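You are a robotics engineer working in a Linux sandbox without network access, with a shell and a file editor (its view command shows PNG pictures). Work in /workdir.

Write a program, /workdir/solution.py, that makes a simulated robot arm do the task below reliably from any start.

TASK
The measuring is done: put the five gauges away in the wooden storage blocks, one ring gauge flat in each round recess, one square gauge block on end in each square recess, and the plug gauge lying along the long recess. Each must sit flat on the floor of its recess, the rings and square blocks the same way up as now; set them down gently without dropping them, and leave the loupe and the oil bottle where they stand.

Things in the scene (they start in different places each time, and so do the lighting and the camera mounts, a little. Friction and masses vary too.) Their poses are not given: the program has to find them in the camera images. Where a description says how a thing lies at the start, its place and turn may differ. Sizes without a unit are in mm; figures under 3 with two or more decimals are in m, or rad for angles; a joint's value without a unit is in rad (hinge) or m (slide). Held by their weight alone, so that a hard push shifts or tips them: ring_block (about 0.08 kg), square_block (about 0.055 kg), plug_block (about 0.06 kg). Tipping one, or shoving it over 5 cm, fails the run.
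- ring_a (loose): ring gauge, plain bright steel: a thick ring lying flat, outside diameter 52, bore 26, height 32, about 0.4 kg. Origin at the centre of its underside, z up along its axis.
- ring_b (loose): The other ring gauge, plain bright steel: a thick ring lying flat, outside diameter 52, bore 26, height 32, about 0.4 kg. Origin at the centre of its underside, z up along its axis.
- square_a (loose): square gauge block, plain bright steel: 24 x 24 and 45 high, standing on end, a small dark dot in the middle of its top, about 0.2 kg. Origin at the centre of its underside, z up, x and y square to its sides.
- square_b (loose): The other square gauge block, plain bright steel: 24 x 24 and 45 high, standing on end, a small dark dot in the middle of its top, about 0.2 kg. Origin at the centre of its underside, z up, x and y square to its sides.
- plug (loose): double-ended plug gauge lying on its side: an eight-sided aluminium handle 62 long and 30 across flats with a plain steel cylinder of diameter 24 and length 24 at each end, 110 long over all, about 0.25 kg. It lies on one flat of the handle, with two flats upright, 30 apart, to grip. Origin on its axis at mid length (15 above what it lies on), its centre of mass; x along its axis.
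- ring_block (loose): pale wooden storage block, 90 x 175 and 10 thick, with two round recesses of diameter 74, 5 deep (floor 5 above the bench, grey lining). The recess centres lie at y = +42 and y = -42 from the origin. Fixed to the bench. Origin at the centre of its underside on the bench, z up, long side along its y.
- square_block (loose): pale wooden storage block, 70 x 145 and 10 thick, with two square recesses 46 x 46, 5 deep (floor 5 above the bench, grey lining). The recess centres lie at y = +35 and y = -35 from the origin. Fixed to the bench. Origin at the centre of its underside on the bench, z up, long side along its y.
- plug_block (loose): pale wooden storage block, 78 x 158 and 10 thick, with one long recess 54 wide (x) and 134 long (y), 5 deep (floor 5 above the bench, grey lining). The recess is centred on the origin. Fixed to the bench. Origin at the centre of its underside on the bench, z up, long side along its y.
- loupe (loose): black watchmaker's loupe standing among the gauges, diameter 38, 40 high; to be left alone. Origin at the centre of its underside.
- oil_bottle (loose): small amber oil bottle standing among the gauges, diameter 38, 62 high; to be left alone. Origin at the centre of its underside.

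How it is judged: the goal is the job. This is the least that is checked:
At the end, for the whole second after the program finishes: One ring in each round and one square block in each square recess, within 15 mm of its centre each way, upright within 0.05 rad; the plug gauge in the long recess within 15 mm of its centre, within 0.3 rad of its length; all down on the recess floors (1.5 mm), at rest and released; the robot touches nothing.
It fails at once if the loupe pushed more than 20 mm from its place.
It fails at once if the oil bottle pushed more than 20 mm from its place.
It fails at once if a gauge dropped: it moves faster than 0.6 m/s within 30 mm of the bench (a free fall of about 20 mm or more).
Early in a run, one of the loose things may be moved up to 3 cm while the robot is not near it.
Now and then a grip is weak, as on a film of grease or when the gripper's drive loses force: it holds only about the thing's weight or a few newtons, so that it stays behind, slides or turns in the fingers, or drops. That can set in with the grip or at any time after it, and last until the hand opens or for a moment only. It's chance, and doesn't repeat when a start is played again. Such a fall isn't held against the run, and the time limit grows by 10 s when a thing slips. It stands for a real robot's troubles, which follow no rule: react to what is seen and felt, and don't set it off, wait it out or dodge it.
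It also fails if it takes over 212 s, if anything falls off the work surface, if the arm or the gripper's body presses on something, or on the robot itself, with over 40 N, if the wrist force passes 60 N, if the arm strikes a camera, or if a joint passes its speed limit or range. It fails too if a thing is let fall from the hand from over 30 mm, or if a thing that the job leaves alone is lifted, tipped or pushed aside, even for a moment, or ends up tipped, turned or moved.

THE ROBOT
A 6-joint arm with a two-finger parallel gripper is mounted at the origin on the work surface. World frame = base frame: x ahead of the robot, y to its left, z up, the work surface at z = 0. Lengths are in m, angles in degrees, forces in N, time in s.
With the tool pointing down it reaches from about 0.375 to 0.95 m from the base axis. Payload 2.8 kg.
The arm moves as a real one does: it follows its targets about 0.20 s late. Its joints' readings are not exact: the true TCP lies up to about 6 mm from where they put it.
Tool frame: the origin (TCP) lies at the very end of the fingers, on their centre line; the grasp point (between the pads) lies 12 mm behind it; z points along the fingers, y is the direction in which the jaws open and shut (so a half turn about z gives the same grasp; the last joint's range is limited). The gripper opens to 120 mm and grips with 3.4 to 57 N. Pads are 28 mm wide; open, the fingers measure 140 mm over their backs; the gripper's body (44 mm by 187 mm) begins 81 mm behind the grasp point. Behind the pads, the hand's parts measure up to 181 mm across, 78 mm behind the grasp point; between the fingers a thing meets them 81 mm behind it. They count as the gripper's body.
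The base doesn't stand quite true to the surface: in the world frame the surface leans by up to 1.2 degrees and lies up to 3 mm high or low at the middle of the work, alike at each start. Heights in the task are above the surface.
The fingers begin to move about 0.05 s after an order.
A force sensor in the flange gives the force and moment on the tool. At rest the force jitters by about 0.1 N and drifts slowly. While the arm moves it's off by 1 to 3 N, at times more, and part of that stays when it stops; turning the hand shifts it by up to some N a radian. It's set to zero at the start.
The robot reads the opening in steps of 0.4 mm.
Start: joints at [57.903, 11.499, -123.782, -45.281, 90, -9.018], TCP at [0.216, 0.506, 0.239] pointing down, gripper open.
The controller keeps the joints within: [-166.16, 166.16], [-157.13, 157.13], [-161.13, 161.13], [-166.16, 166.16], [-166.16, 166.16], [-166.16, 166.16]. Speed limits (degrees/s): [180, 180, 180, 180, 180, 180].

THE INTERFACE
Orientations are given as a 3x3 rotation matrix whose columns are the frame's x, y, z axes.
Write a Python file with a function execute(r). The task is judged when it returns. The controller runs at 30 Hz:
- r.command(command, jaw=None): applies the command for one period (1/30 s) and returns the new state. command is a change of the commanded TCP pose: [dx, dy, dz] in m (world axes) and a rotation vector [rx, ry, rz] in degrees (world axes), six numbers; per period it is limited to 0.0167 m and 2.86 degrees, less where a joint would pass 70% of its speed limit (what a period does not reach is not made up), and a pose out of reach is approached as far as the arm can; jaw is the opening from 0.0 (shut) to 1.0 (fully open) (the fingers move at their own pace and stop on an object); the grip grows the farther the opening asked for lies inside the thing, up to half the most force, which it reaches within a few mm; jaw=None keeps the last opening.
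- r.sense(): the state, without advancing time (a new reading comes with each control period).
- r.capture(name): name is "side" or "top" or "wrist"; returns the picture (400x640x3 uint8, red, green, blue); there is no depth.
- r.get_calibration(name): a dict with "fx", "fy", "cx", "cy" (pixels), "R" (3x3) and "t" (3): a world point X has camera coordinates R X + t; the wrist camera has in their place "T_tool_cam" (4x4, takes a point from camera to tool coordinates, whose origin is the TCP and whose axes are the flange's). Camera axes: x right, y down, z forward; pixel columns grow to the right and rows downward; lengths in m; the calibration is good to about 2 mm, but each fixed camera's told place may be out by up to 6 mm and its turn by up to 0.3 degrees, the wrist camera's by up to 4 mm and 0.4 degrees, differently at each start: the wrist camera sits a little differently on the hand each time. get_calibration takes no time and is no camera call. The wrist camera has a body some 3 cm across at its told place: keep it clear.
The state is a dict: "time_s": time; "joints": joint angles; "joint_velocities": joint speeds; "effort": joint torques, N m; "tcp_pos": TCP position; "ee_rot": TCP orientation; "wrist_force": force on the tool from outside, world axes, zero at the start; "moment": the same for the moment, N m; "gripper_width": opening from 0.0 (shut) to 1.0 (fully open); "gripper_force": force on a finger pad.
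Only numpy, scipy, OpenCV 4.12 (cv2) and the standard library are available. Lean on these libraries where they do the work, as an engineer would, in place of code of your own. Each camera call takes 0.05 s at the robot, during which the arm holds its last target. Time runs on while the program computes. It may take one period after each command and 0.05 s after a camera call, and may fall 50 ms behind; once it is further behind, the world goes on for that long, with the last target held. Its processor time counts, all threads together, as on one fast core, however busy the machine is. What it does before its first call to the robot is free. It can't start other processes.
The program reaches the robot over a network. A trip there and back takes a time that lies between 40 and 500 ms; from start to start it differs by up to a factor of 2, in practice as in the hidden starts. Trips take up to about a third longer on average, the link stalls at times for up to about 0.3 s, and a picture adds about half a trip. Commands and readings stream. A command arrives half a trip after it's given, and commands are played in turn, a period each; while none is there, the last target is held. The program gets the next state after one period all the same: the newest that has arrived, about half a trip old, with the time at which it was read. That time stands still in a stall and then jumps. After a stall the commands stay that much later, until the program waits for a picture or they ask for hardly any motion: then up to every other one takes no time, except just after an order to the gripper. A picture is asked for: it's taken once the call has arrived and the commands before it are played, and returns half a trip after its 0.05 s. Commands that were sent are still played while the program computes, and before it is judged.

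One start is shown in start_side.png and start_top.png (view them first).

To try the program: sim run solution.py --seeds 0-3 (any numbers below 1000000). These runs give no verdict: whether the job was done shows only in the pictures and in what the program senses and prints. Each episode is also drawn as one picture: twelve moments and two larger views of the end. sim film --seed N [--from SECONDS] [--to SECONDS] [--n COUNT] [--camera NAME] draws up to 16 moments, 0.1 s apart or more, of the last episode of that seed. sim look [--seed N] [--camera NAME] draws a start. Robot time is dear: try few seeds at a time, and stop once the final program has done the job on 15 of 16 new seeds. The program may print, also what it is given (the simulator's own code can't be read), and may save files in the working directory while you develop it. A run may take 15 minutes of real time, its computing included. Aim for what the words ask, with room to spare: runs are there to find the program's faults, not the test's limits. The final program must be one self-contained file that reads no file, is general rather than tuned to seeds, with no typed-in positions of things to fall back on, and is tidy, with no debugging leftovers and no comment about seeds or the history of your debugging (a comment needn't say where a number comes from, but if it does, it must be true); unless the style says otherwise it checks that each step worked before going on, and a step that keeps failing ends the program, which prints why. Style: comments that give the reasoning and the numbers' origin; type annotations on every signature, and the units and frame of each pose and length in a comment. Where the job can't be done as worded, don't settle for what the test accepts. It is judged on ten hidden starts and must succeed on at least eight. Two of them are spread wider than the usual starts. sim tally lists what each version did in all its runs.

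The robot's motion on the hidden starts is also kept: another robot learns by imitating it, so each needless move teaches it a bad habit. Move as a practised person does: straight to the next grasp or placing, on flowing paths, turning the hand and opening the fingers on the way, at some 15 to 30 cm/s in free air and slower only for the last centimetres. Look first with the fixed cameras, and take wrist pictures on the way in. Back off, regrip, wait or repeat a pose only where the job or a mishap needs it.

View /workdir/start_side.png

View /workdir/start_top.png

```bash
cd /workdir; ls -la; sim --help; sim run --help; sim look --help; sim film --help; nproc; python3 -V
```

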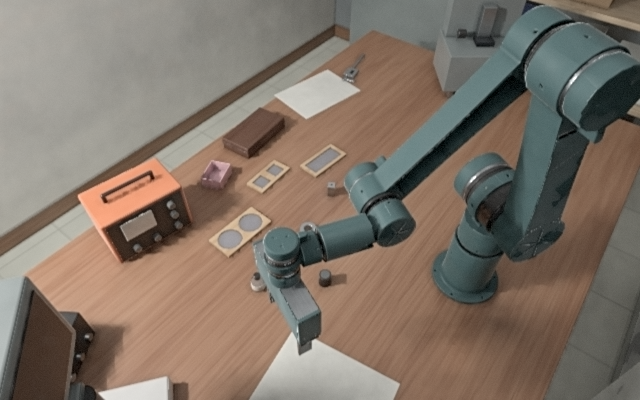

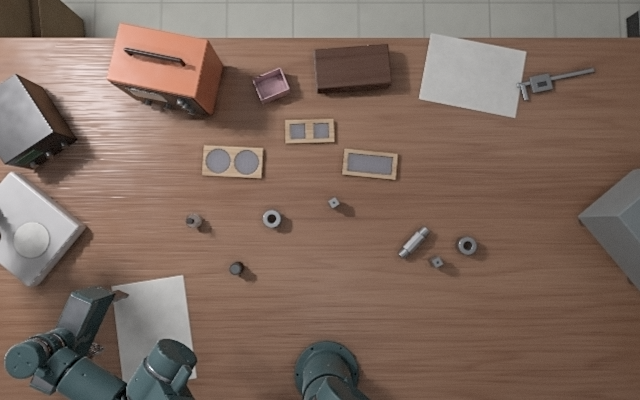

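```text
total 672
drwxr-xr-x  3 agent agent   4096 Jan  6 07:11 .
drwxr-xr-x 23 root  root    4096 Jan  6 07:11 ..
drwxr-xr-x  2 agent agent   4096 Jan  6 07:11 pics
-rw-r--r--  1 agent agent 345833 Jan  1  1970 start_side.png
-rw-r--r--  1 agent agent 323642 Jan  1  1970 start_top.png
usage: sim [-h] {run,look,film,tally} ...

positional arguments:
  {run,look,film,tally}

options:
  -h, --help            show this help message and exit
usage: sim run [-h] [--seeds SEEDS] [--film] program

positional arguments:
  program

options:
  -h, --help     show this help message and exit
  --seeds SEEDS
  --film
usage: sim look [-h] [--seed SEED] [--camera CAMERA]

options:
  -h, --help       show this help message and exit
  --seed SEED
  --camera CAMERA
usage: sim film [-h] [--seed SEED] [--from START] [--to STOP] [--n N]
                [--camera CAMERA]

options:
  -h, --help       show this help message and exit
  --seed SEED
  --from START
  --to STOP
  --n N
  --camera CAMERA
4
Python 3.13.15
```

```bash
cd /workdir; for s in 0 1 2; do sim look --seed $s --camera top; done; sim look --seed 0 --camera wrist; sim look --seed 3; ls -la pics; sim tally
cat > probe.py <<'E'
import numpy as np, cv2, pickle, time
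def execute(r):
    s=r.sense(); print(s)
    d={'s':s}
    for n in ('top','side','wrist'):
        d[n]=r.capture(n); d[n+'_c']=r.get_calibration(n); print(n,d[n+'_c'], r.sense()['time_s'])
    pickle.dump(d,open('data/p_%d.pkl'%(time.time()*1000),'wb'))
E
mkdir -p data; sim run probe.py --seeds 0; ls data
```

```text
picture: /workdir/pics/look_1.png
picture: /workdir/pics/look_2.png
picture: /workdir/pics/look_3.png
picture: /workdir/pics/look_4.png
picture: /workdir/pics/look_5.png
total 1648
drwxr-xr-x 2 agent agent   4096 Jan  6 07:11 .
drwxr-xr-x 3 agent agent   4096 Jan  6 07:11 ..
-rw-r--r-- 1 agent agent 329329 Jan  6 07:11 look_1.png
-rw-r--r-- 1 agent agent 323172 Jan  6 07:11 look_2.png
-rw-r--r-- 1 agent agent 329674 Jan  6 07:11 look_3.png
-rw-r--r-- 1 agent agent 349676 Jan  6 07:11 look_4.png
-rw-r--r-- 1 agent agent 338263 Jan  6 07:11 look_5.png
no runs yet
seed 0: ran (2.49 s)
  peaks (forces smoothed over 0.04 s; joint_speed as a share of its limit): {'wrist_N': 0.12, 'joint_speed': 0.0}
  printed:
    {'time_s': 0.0, 'joints': array([  57.9031648 ,   11.77864654, -123.79781191,  -45.01244031,
             89.99961149,   -9.02079835]), 'joint_velocities': array([ 0.14948281, -0.03738013, -0.26066555, -0.00293629, -0.15935193,
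           -0.02446749]), 'effort': array([-1.67894344e-01, -2.32667139e+01,  2.36701588e+01, -3.86200657e+00,
           -6.18509461e-03,  2.13971851e-03]), 'tcp_pos': array([0.21466559, 0.5045294 , 0.23480494]), 'ee_rot': array([[ 0.39192695,  0.9199815 , -0.00522478],
           [ 0.91994496, -0.39195876, -0.0083428 ],
           [-0.00972312, -0.00153674, -0.99995155]]), 'wrist_force': array([0., 0., 0.]), 'moment': array([-4.75420733e-05, -6.68932160e-04,  4.04644020e-04]), 'gripper_force': 0.0, 'gripper_width': 0.9997834776815455}
    top {'fx': 402.93611273800684, 'fy': 402.93611273800684, 'cx': 321.8666045907253, 'cy': 195.2337112798007, 'R': array([[-0.00735579, -0.99996833, -0.00303777],
           [-0.99770368,  0.00754361, -0.06730871],
           [ 0.0673295 ,  0.00253569, -0.99772757]]), 't': array([0.01786631, 0.50180049, 1.14946856])} 0.2667
    side {'fx': 452.3038659948639, 'fy': 452.3038659948639, 'cx': 325.39832946185146, 'cy': 193.89320568410443, 'R': array([[-0.80097624, -0.59852359,  0.0143728 ],
           [-0.44250645,  0.57567404, -0.68759541],
           [ 0.40326802, -0.55710764, -0.72595178]]), 't': array([0.40870435, 0.23780346, 1.27019286])} 0.675
    wrist {'fx': 282.7723793860197, 'fy': 282.7723793860197, 'cx': 321.08624821999166, 'cy': 194.63098100411645, 'T_tool_cam': array([[-4.13112436e-04, -9.65011987e-01, -2.62205443e-01,
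             7.42357978e-02],
           [ 9.99999285e-01, -6.92896944e-04,  9.74585855e-04,
             2.04601199e-02],
           [-1.12216838e-03, -2.62204853e-01,  9.65011583e-01,
            -1.63582751e-01],
           [ 0.00000000e+00,  0.00000000e+00,  0.00000000e+00,
             1.00000000e+00]])} 1.0583
1 run
p_1799219517088.pkl
```

View /workdir/pics/look_1.png

View /workdir/pics/look_2.png

View /workdir/pics/look_3.png

View /workdir/pics/look_4.png

View /workdir/pics/look_5.png

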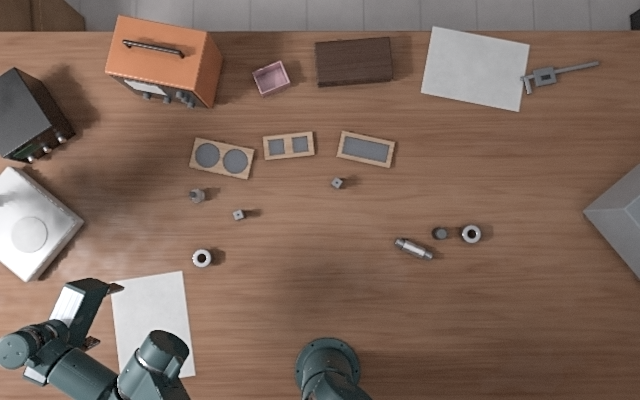

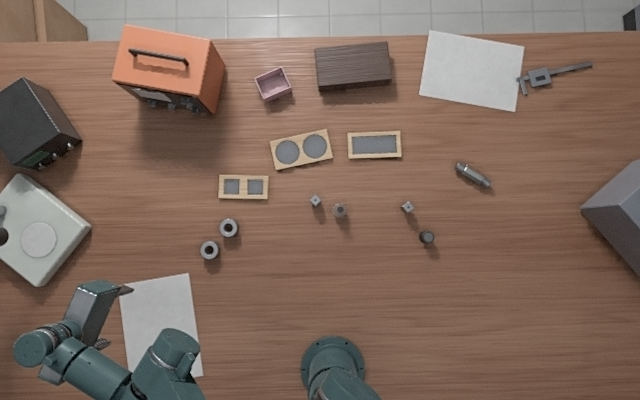

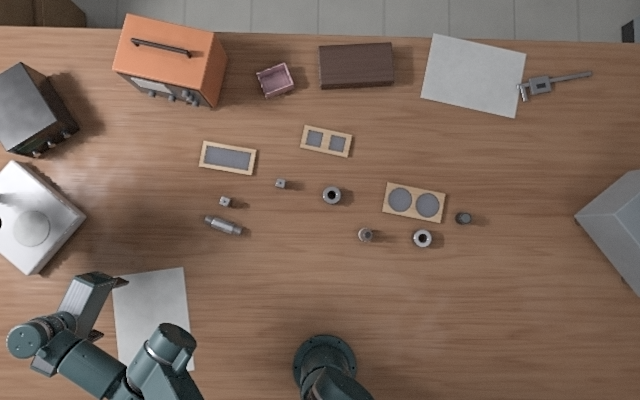

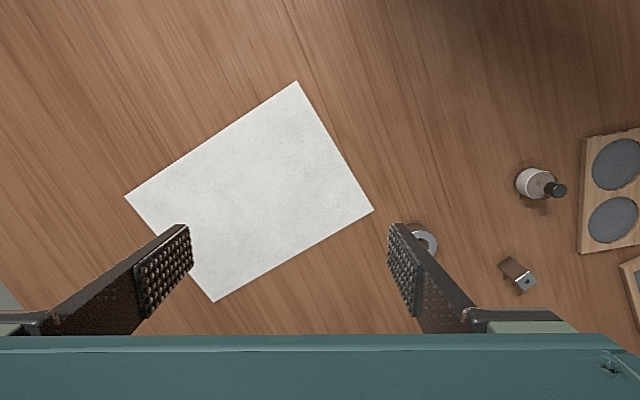

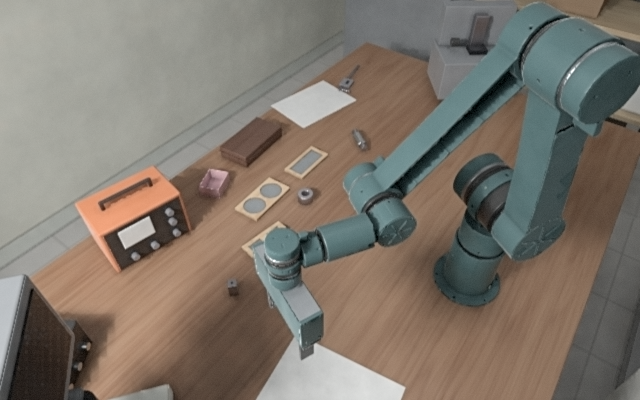

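```bash
cd /workdir; mkdir -p looks; time (for s in $(seq 0 39); do f=$(sim look --seed $s --camera top | awk '{print $2}'); mv $f looks/top_$s.png; done)
python3 -c "
import cv2,numpy as np
ims=[cv2.imread(f'looks/top_{s}.png')[105:305,140:540] for s in range(40)]
cv2.imwrite('m1.png',np.vstack([np.hstack(ims[i*4:i*4+4]) for i in range(5)]))
cv2.imwrite('m2.png',np.vstack([np.hstack(ims[i*4:i*4+4]) for i in range(5,10)]))
cv2.imwrite('m3.png',np.vstack([cv2.resize(ims[i][10:180,20:380],None,fx=4,fy=4,interpolation=cv2.INTER_CUBIC) for i in (1,2)]))
"
```

View /workdir/m1.png

View /workdir/m2.png

View /workdir/m3.png

```text

real	0m46.022s
user	0m1.048s
sys	0m0.301s
```

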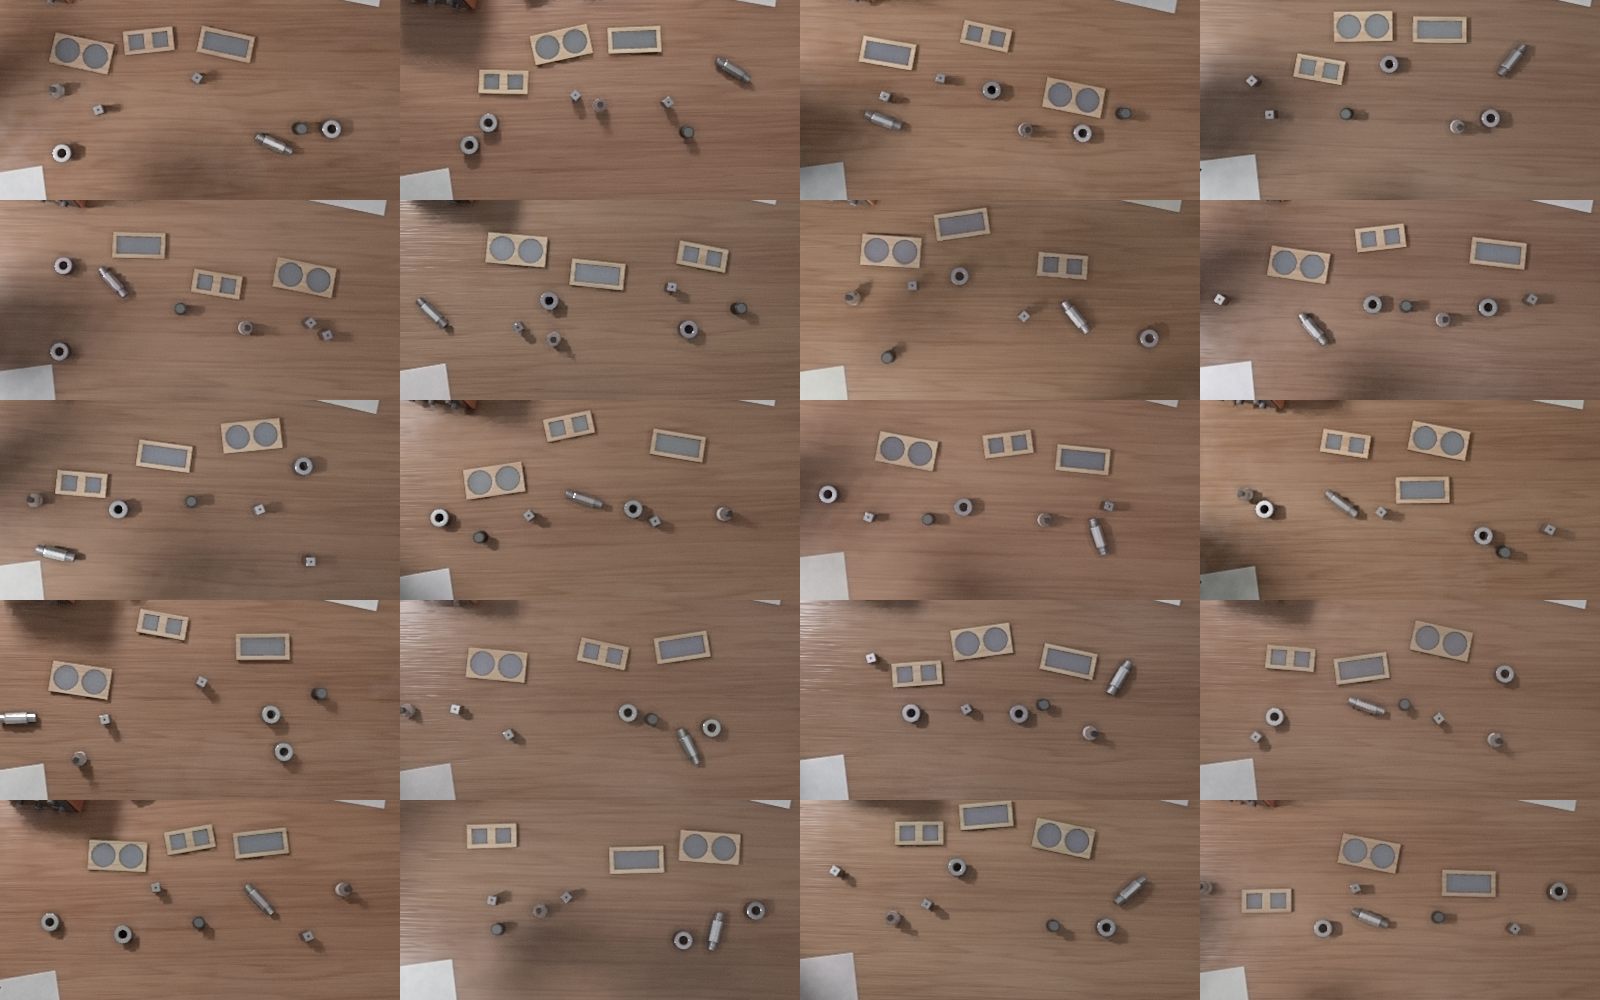

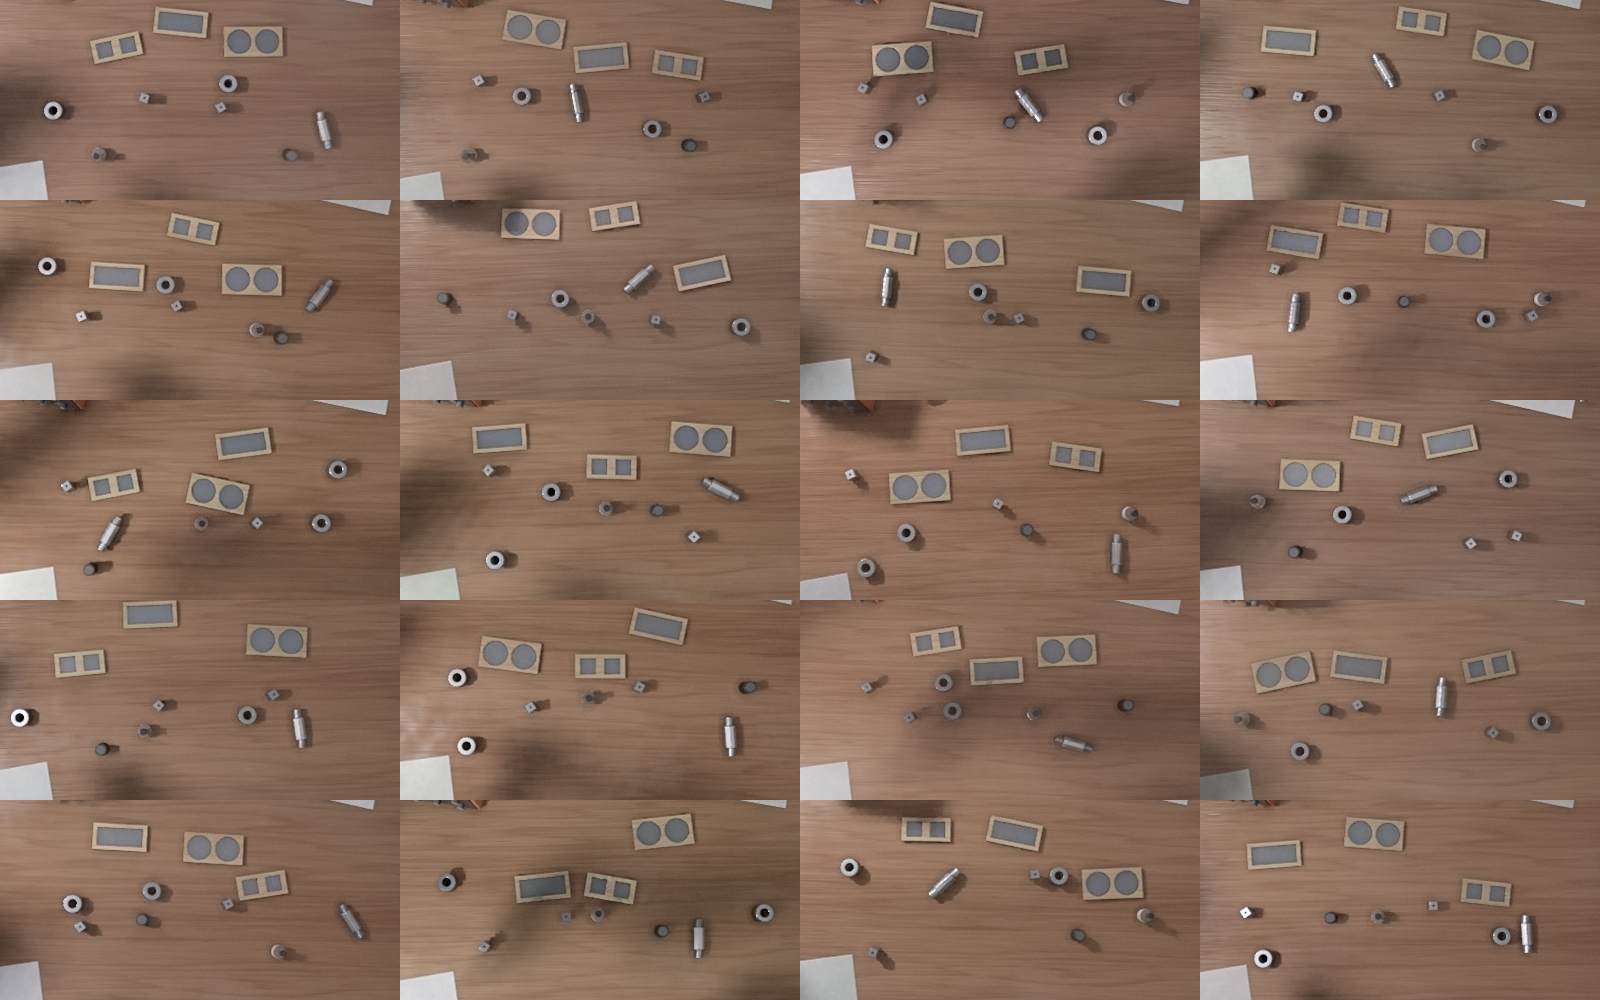

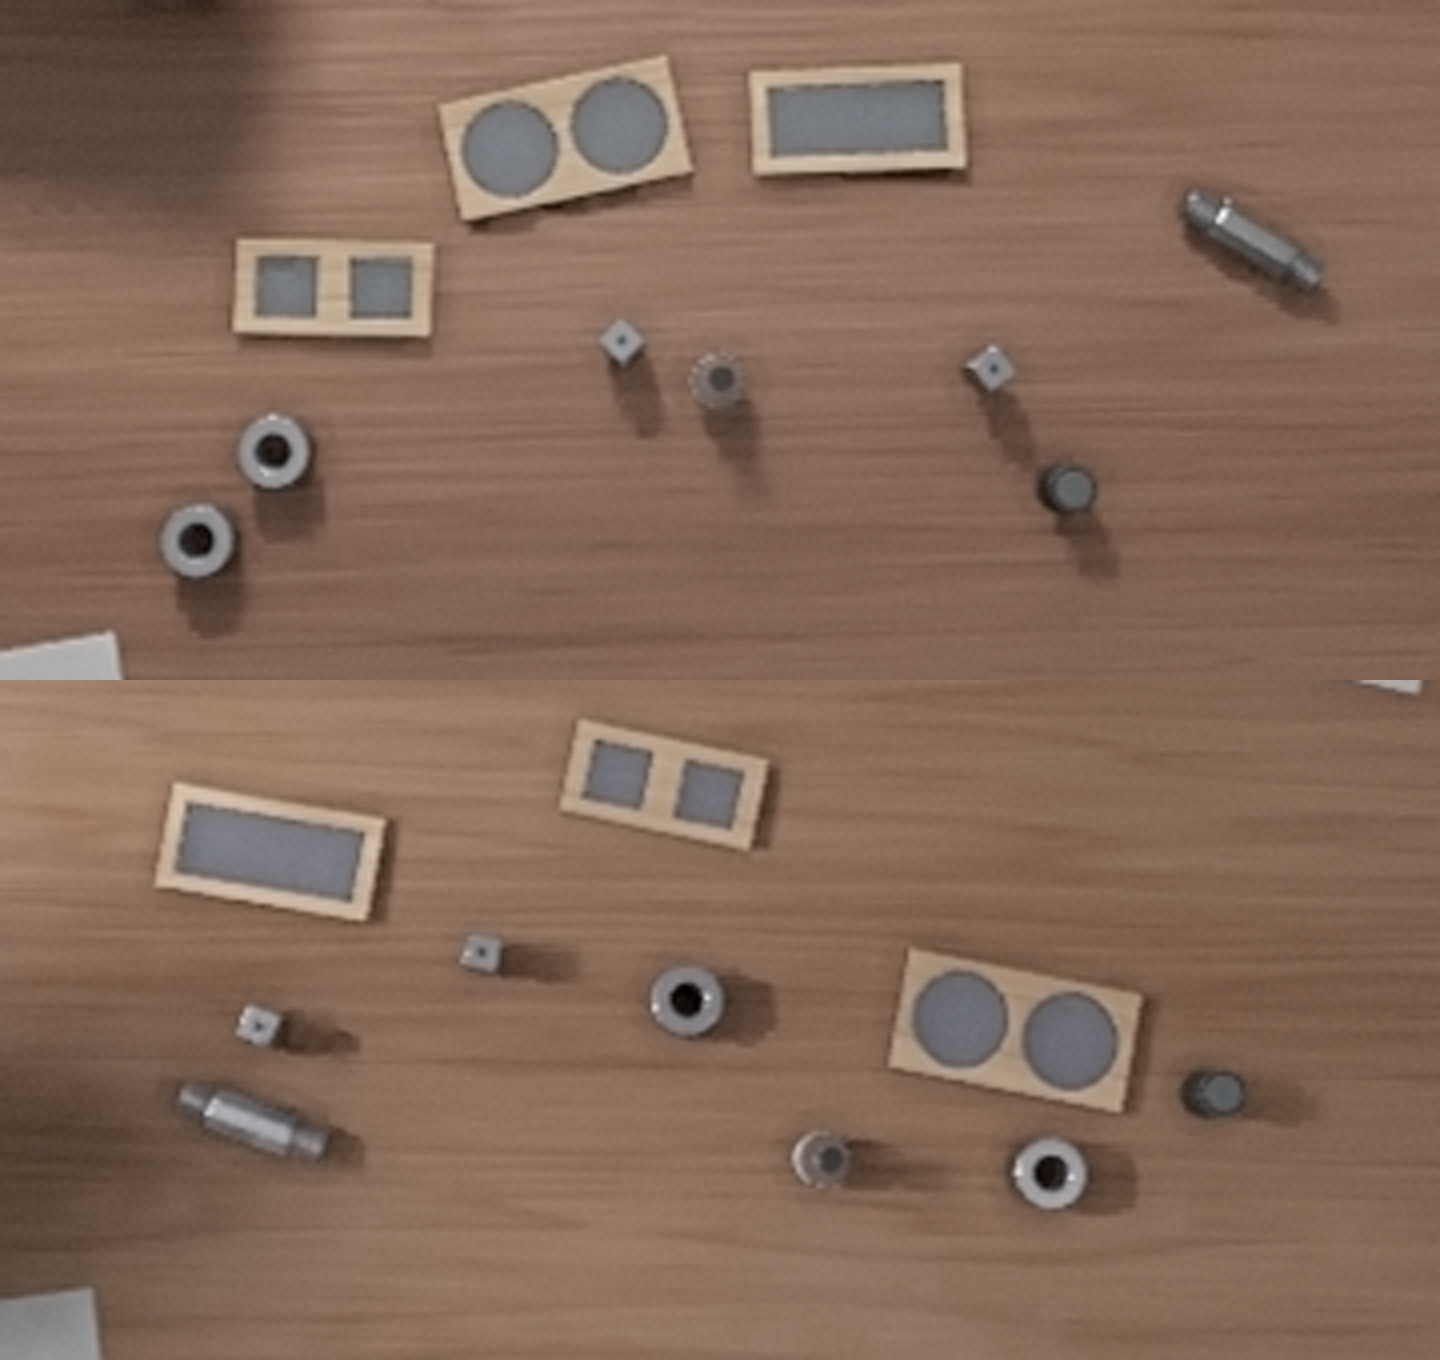

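```bash
cd /workdir; cat > v1.py <<'E'
import cv2,numpy as np
out=[]
for s in (0,5,13,17,22,37):
    im=cv2.imread(f'looks/top_{s}.png').astype(np.float32)
    b=cv2.GaussianBlur(im,(0,0),0.6)+4
    c=(b[...,2]-b[...,0])/(b[...,2]+b[...,0])
    c8=np.clip((c+.1)*600,0,255).astype(np.uint8)
    bg=cv2.medianBlur(c8,61)/600-.1
    print(s,bg[220,320],c[im[...,1]>0].min(), np.percentile(c[105:305,140:540],[.5,2,50]))
    g=np.clip(1-c/bg,0,1.2)/1.2*255
    out.append(cv2.resize(np.hstack([im[105:305,130:540],np.dstack([g]*3)[105:305,130:540]]),None,fx=2,fy=2,interpolation=cv2.INTER_NEAREST))
cv2.imwrite('m1.png',np.vstack(out[:3]));cv2.imwrite('m2.png',np.vstack(out[3:]))
E
python3 v1.py
```

View /workdir/m1.png

View /workdir/m2.png

```text
0 0.2016666666666667 -0.43563968 [-0.03105827 -0.0046156   0.21551134]
5 0.18166666666666667 -0.46981922 [-0.03937278 -0.00711961  0.1827191 ]
13 0.18999999999999997 -0.40982914 [-0.03714763  0.00042687  0.18215602]
17 0.17666666666666667 -0.12908934 [-0.02739007 -0.00713677  0.17245884]
22 0.19499999999999998 -0.39419216 [-0.03507872 -0.0093342   0.19601693]
37 0.21333333333333335 -0.48508435 [-0.03201001 -0.00813089  0.21335436]
/workdir/v1.py:10: RuntimeWarning: divide by zero encountered in divide
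  g=np.clip(1-c/bg,0,1.2)/1.2*255
/workdir/v1.py:10: RuntimeWarning: invalid value encountered in divide
  g=np.clip(1-c/bg,0,1.2)/1.2*255
[ WARN:0@0.192] global loadsave.cpp:1063 imwrite_ Unsupported depth image for selected encoder is fallbacked to CV_8U.
```

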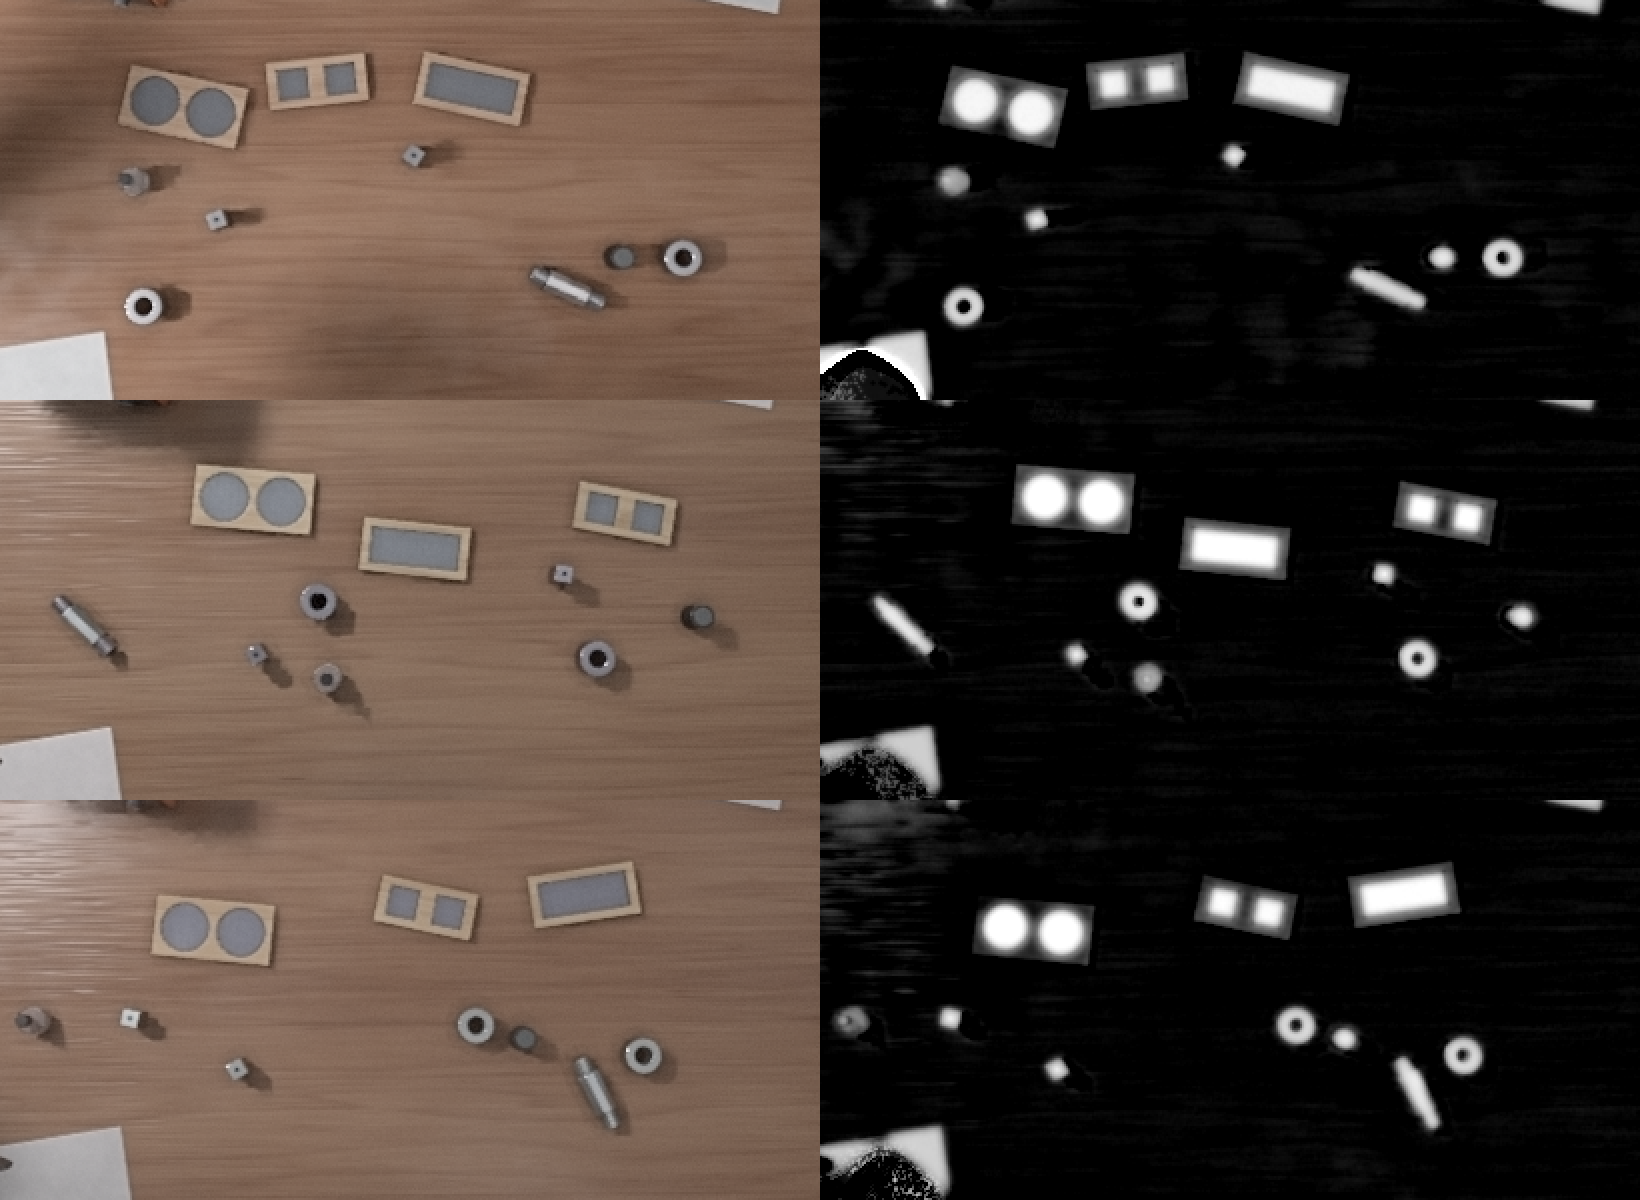

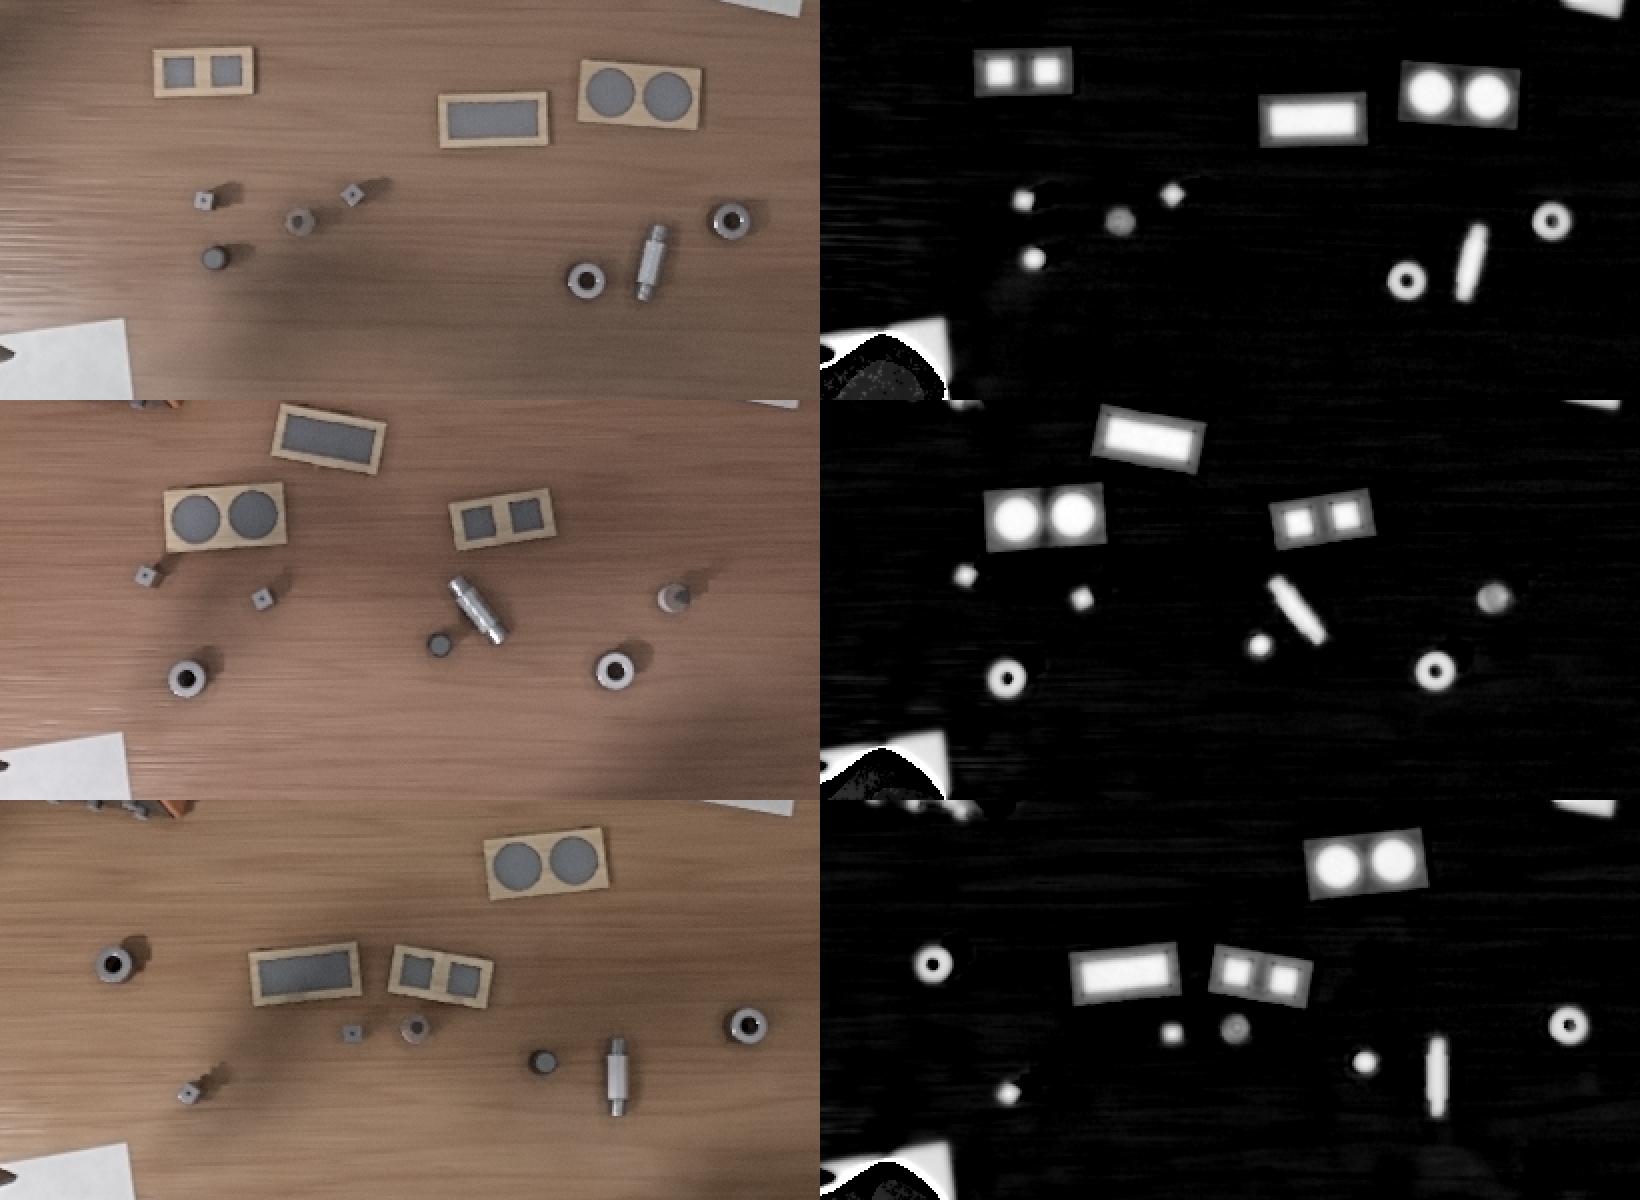

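```bash
cd /workdir; cat > det0.py <<'E'
import cv2,numpy as np,pickle,glob
def greyness(im):
    b=cv2.GaussianBlur(im.astype(np.float32),(0,0),0.6)+4
    c=(b[...,0]-b[...,2])/(b[...,0]+b[...,2])
    c0=np.percentile(c,70)
    small=cv2.resize(np.clip(c*600,0,255).astype(np.uint8),None,fx=.25,fy=.25,interpolation=cv2.INTER_AREA)
    bg=cv2.resize(cv2.medianBlur(small,17),c.shape[::-1]).astype(np.float32)/600
    return 1-c/np.maximum(bg,.6*c0)
def back(cal,uv,z):
    R,t=cal['R'],cal['t'];C=-R.T@t
    d=np.c_[(uv[:,0]-cal['cx'])/cal['fx'],(uv[:,1]-cal['cy'])/cal['fy'],np.ones(len(uv))]@R
    return C+d*((z-C[2])/d[:,2:3])
def blobs(im,cal):
    g=greyness(im); L=cv2.cvtColor(im,cv2.COLOR_RGB2GRAY).astype(np.float32)
    bgL=cv2.medianBlur(L.astype(np.uint8),31).astype(np.float32)
    lg=np.log(L+5)
    dot=cv2.GaussianBlur(lg,(0,0),1.8)-cv2.GaussianBlur(lg,(0,0),.7)
    gs=cv2.GaussianBlur(g,(0,0),1.0)
    m=((gs>.68)|((gs>.4)&(cv2.dilate(gs,np.ones((11,11)))<.8))).astype(np.uint8)
    out=[]
    for c in cv2.findContours(m,cv2.RETR_EXTERNAL,cv2.CHAIN_APPROX_NONE)[0]:
        if len(c)<10: continue
        P=back(cal,c[:,0].astype(float),.02)[:,:2]*1000
        (x,y),(a,b),an=cv2.minAreaRect(P.astype(np.float32))
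        if a<b:a,b,an=b,a,an+90
        if a>170 or not(300<np.hypot(x,y)<950) or x<150 or x>790 or abs(y)>650: continue
        k=np.zeros_like(m);cv2.drawContours(k,[c],-1,1,-1)
        v,u=np.nonzero(k);uc,vc=int(round(u.mean())),int(round(v.mean()))
        out.append(dict(xy=(x,y),a=a,b=b,an=an,uv=(uc,vc),g=gs[k>0].max(),gc=gs[vc,uc],L=np.median(L[k>0]/bgL[k>0]),dot=dot[vc-1:vc+2,uc-1:uc+2].max(),Lc=L[vc-1:vc+2,uc-1:uc+2].mean()/np.percentile(L[k>0],75)))
    return out
if __name__=='__main__':
    cal=pickle.load(open(sorted(glob.glob('data/p_*'))[0],'rb'))['top_c']
    rows=[];crops=[]
    for s in range(40):
        im=cv2.imread(f'looks/top_{s}.png')[...,::-1].copy()
        B=blobs(im,cal); print(s,len(B),end=';')
        for b in B: rows.append((b['a'],b['b'],b['g'],b['gc'],b['L'],b['dot'],b['Lc'],*b['xy'])); u,v=b['uv'];crops.append(cv2.getRectSubPix(im,(24,24),(u,v)))
    rows=np.array(rows)
    import matplotlib; matplotlib.use('Agg'); import matplotlib.pyplot as plt
    f,a=plt.subplots(2,3,figsize=(18,11));a=a.ravel()
    a[0].scatter(rows[:,0],rows[:,1],c=rows[:,6],s=8)
    sm=rows[rows[:,0]<45]
    a[1].scatter(sm[:,5],sm[:,4],c=sm[:,2],s=12);a[1].set_title('dot vs L, c=g')
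    a[2].scatter(sm[:,0],sm[:,2],c=sm[:,5],s=12);a[2].set_title('a vs g, c=dot')
    a[3].scatter(rows[:,8],rows[:,7],c=rows[:,0],s=8)
    a[4].scatter(rows[:,0],rows[:,2],c=rows[:,4],s=8);a[5].scatter(rows[:,0],rows[:,6],c=rows[:,1],s=8)
    plt.tight_layout();plt.savefig('m1.png',dpi=85)
E
python3 det0.py
```

```text
0 12;1 13;2 13;3 12;4 13;5 14;6 14;7 13;8 12;9 14;10 13;11 14;12 12;13 14;14 12;15 12;16 15;17 13;18 12;19 12;20 13;21 13;22 12;23 14;24 12;25 13;26 12;27 12;28 12;29 13;30 14;31 13;32 12;33 12;34 13;35 14;36 12;37 15;38 12;39 14;
Traceback (most recent call last):
  File "/workdir/det0.py", line 39, in <module>
    import matplotlib; matplotlib.use('Agg'); import matplotlib.pyplot as plt
    ^^^^^^^^^^^^^^^^^
ModuleNotFoundError: No module named 'matplotlib'
```

```bash
cd /workdir; python3 - <<'E'
s=open('det0.py').read()
s=s[:s.index("    import matplotlib")]+'''
    np.set_printoptions(precision=2,suppress=True,linewidth=150)
    idx=[i for i in np.argsort(rows[:,5]) if rows[i,0]<42]
    T=[]
    for i in idx:
        t=np.zeros((130,80,3),np.uint8);t[:80]=cv2.resize(crops[i][...,::-1],(80,80),interpolation=cv2.INTER_CUBIC)
        r=rows[i]
        for j,tx in enumerate(['%.0fx%.0f'%(r[0],r[1]),'g%.2f L%.2f'%(r[2],r[4]),'d%.2f'%r[5],'%.0f,%.0f'%(r[7],r[8])]): cv2.putText(t,tx,(0,91+12*j),0,.37,(255,255,255))
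        T.append(t)
    while len(T)%22:T.append(T[0]*0)
    cv2.imwrite('m1.png',np.vstack([np.hstack(T[i:i+22]) for i in range(0,len(T),22)]))
    big=rows[rows[:,0]>=42]; big=big[np.argsort(big[:,0])]
    print(big[::4]); print(big[:, 7:].min(0),big[:,7:].max(0))
'''
open('det0.py','w').write(s)
E
python3 det0.py
```

View /workdir/m1.png

```text
0 12;1 13;2 13;3 12;4 13;5 14;6 14;7 13;8 12;9 14;10 13;11 14;12 12;13 14;14 12;15 12;16 15;17 13;18 12;19 12;20 13;21 13;22 12;23 14;24 12;25 13;26 12;27 12;28 12;29 13;30 14;31 13;32 12;33 12;34 13;35 14;36 12;37 15;38 12;39 14;[[  42.43   42.4     1.19    1.19    0.98   -0.01    1.02  721.75  102.98]
 [  43.04   37.38    0.79    0.7     1.      0.01    0.81  434.35 -406.71]
 [  43.24   40.02    0.89    0.07    1.18    0.16    0.29  394.38  185.32]
 [  43.48   42.22    0.91    0.03    1.14    0.32    0.23  495.68 -495.07]
 [  43.59   43.42    1.18    1.18    0.94   -0.      1.01  525.42  179.87]
 [  43.75   43.51    1.23    1.23    0.94    0.      1.02  570.29  -37.5 ]
 [  43.81   40.53    1.23    1.23    0.98   -0.01    1.03  520.32  270.99]
 [  43.9    40.54    1.22    1.22    0.99   -0.      1.02  591.12 -366.8 ]
 [  44.44   44.14    1.17    1.17    0.95   -0.      1.01  513.97  245.33]
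 [  45.72   43.05    1.     -0.58    1.24    0.73    0.06  377.25  185.28]
 [  45.97   45.15    0.93    0.15    1.12    0.17    0.37  410.54 -441.07]
 [  46.02   42.83    0.96    0.09    1.19    0.22    0.26  390.25 -186.17]
 [  46.05   42.72    1.01    0.18    1.35    0.41    0.18  369.28 -325.99]
 [  46.11   42.83    0.97    0.25    1.28    0.21    0.31  394.11 -441.2 ]
 [  46.13   43.07    0.98   -0.06    1.41    0.35    0.1   432.65  129.31]
 [  46.19   43.29    0.98    0.17    1.32    0.17    0.31  478.33   77.36]
 [  46.21   43.41    1.01    0.03    1.15    0.41    0.11  503.66  -12.28]
 [  46.27   46.15    1.01   -0.41    1.64    0.72    0.06  450.18  354.05]
 [  46.48   43.76    1.07    0.02    1.13    0.52    0.13  571.25   85.72]
 [  46.9    46.82    1.      0.02    1.2     0.3     0.19  462.2    41.39]
 [  46.99   46.49    0.98    0.03    1.93    0.6     0.14  575.25  404.97]
 [  47.18   46.36    1.      0.15    1.29    0.2     0.19  451.11 -289.4 ]
 [  47.36   44.02    1.      0.22    1.2     0.33    0.27  440.31 -485.14]
 [  48.64   48.63    1.04    0.13    1.52    0.22    0.19  369.44 -315.98]
 [  48.82   45.69    1.06    0.19    1.24    0.25    0.19  393.42 -339.59]
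 [  48.97   42.97    1.02    0.24    1.36    0.26    0.19  418.15 -282.82]
 [  49.17   49.08    1.06    0.02    1.53    0.21    0.19  465.85  329.72]
 [  55.06   20.72    0.95    0.92    0.83   -0.01    0.76  774.32  380.04]
 [  56.14   13.94    0.91    0.72    0.88    0.15    0.47  759.64  382.28]
 [  59.33   25.68    1.02    0.98    0.81    0.03    0.8   774.45  383.47]
 [  60.36   21.72    0.75    0.59    0.98   -0.02    0.93  764.88  410.68]
 [  61.6    61.07    1.14    1.14    0.97    0.01    1.01  612.16   78.32]
 [  61.87   61.06    1.05    1.04    0.99    0.      1.01  636.38 -198.13]
 [  62.26   58.47    1.1     1.08    0.91    0.01    0.89  698.62  202.15]
 [  63.79   61.04    1.17    1.16    0.98    0.01    1.    545.01 -299.01]
 [  64.04   64.01    1.06    1.06    0.98    0.01    1.01  548.48  340.77]
 [  64.26   62.      1.03    1.03    0.99    0.01    1.01  674.2   111.65]
 [  64.42   63.57    1.14    1.14    0.97    0.01    1.    610.72  193.43]
 [  64.58   64.01    1.14    1.13    1.      0.01    1.01  619.59   91.38]
 [  64.69   64.23    1.18    1.18    1.      0.01    1.01  690.44  110.12]
 [  64.86   64.07    1.16    1.16    0.98    0.01    0.99  621.64  347.44]
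 [  65.35   62.61    1.17    1.17    0.99    0.01    1.    621.62 -396.72]
 [  66.41   66.39    1.2     1.19    0.98    0.01    1.    482.61 -125.99]
 [  66.63   65.91    1.21    1.21    0.99    0.01    1.01  648.49 -157.62]
 [  66.82   64.4     1.15    1.14    1.      0.01    1.    601.39   11.55]
 [  67.01   64.69    1.21    1.21    0.99    0.01    1.02  639.87   54.94]
 [  67.34   66.02    1.12    1.12    0.99    0.01    1.01  621.99  320.05]
 [  67.76   66.37    1.16    1.15    0.99    0.01    1.    601.99  182.23]
 [  67.86   66.33    1.2     1.19    0.98    0.01    1.    601.86  161.86]
 [  68.32   66.32    1.21    1.21    0.99    0.01    1.01  650.29  -25.94]
 [  69.67   67.53    1.24    1.24    0.99    0.01    1.01  618.42  163.19]
 [  72.78   67.63    1.23    1.23    0.98    0.      1.02  646.77 -372.82]
 [ 101.13   22.18    1.03    1.01    1.48   -0.02    1.01  536.36 -149.65]
 [ 101.45   23.13    1.03    1.03    1.51   -0.09    0.91  514.8   291.18]
 [ 102.13   22.84    1.02    1.01    1.38   -0.03    1.    319.39 -367.42]
 [ 102.65   25.77    1.07    1.06    1.77    0.07    0.89  373.24 -396.21]
 [ 103.24   20.97    1.01    1.01    1.38   -0.09    1.01  489.46  -92.65]
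 [ 103.67   25.42    1.09    1.08    1.24   -0.09    1.07  418.63  300.28]
 [ 104.31   24.93    1.08    1.08    1.36   -0.07    1.02  392.8   215.85]
 [ 105.34   25.74    1.07    1.07    1.71    0.02    0.87  366.01 -407.4 ]
 [ 106.45   27.33    1.15    1.15    1.57    0.01    0.94  538.08 -382.13]
 [ 109.46   24.66    1.09    1.07    1.32   -0.09    1.01  322.84  379.79]
 [ 122.85   48.5     1.14    1.13    0.98    0.      1.    526.69 -335.94]
 [ 124.71   48.37    1.11    1.1     1.      0.      1.01  549.94 -331.79]
 [ 126.3    48.6     1.05    1.04    1.      0.01    1.    597.18  -40.94]
 [ 127.59   50.32    1.14    1.14    1.      0.      1.    648.94  285.42]
 [ 128.05   49.64    1.05    1.05    0.98    0.      1.01  570.7    81.91]
 [ 128.83   50.44    1.11    1.1     0.99   -0.      1.01  696.01   72.74]
 [ 129.38   52.31    1.22    1.22    1.01    0.      1.    645.95  267.61]
 [ 130.32   52.7     1.14    1.13    0.99    0.      1.    648.12   11.78]
 [ 130.61   52.62    1.24    1.23    1.     -0.      1.02  602.44   66.  ]
 [ 132.76   53.89    1.17    1.16    1.     -0.      1.01  659.5   195.02]]
[ 283.33 -508.63] [788.73 635.  ]
```

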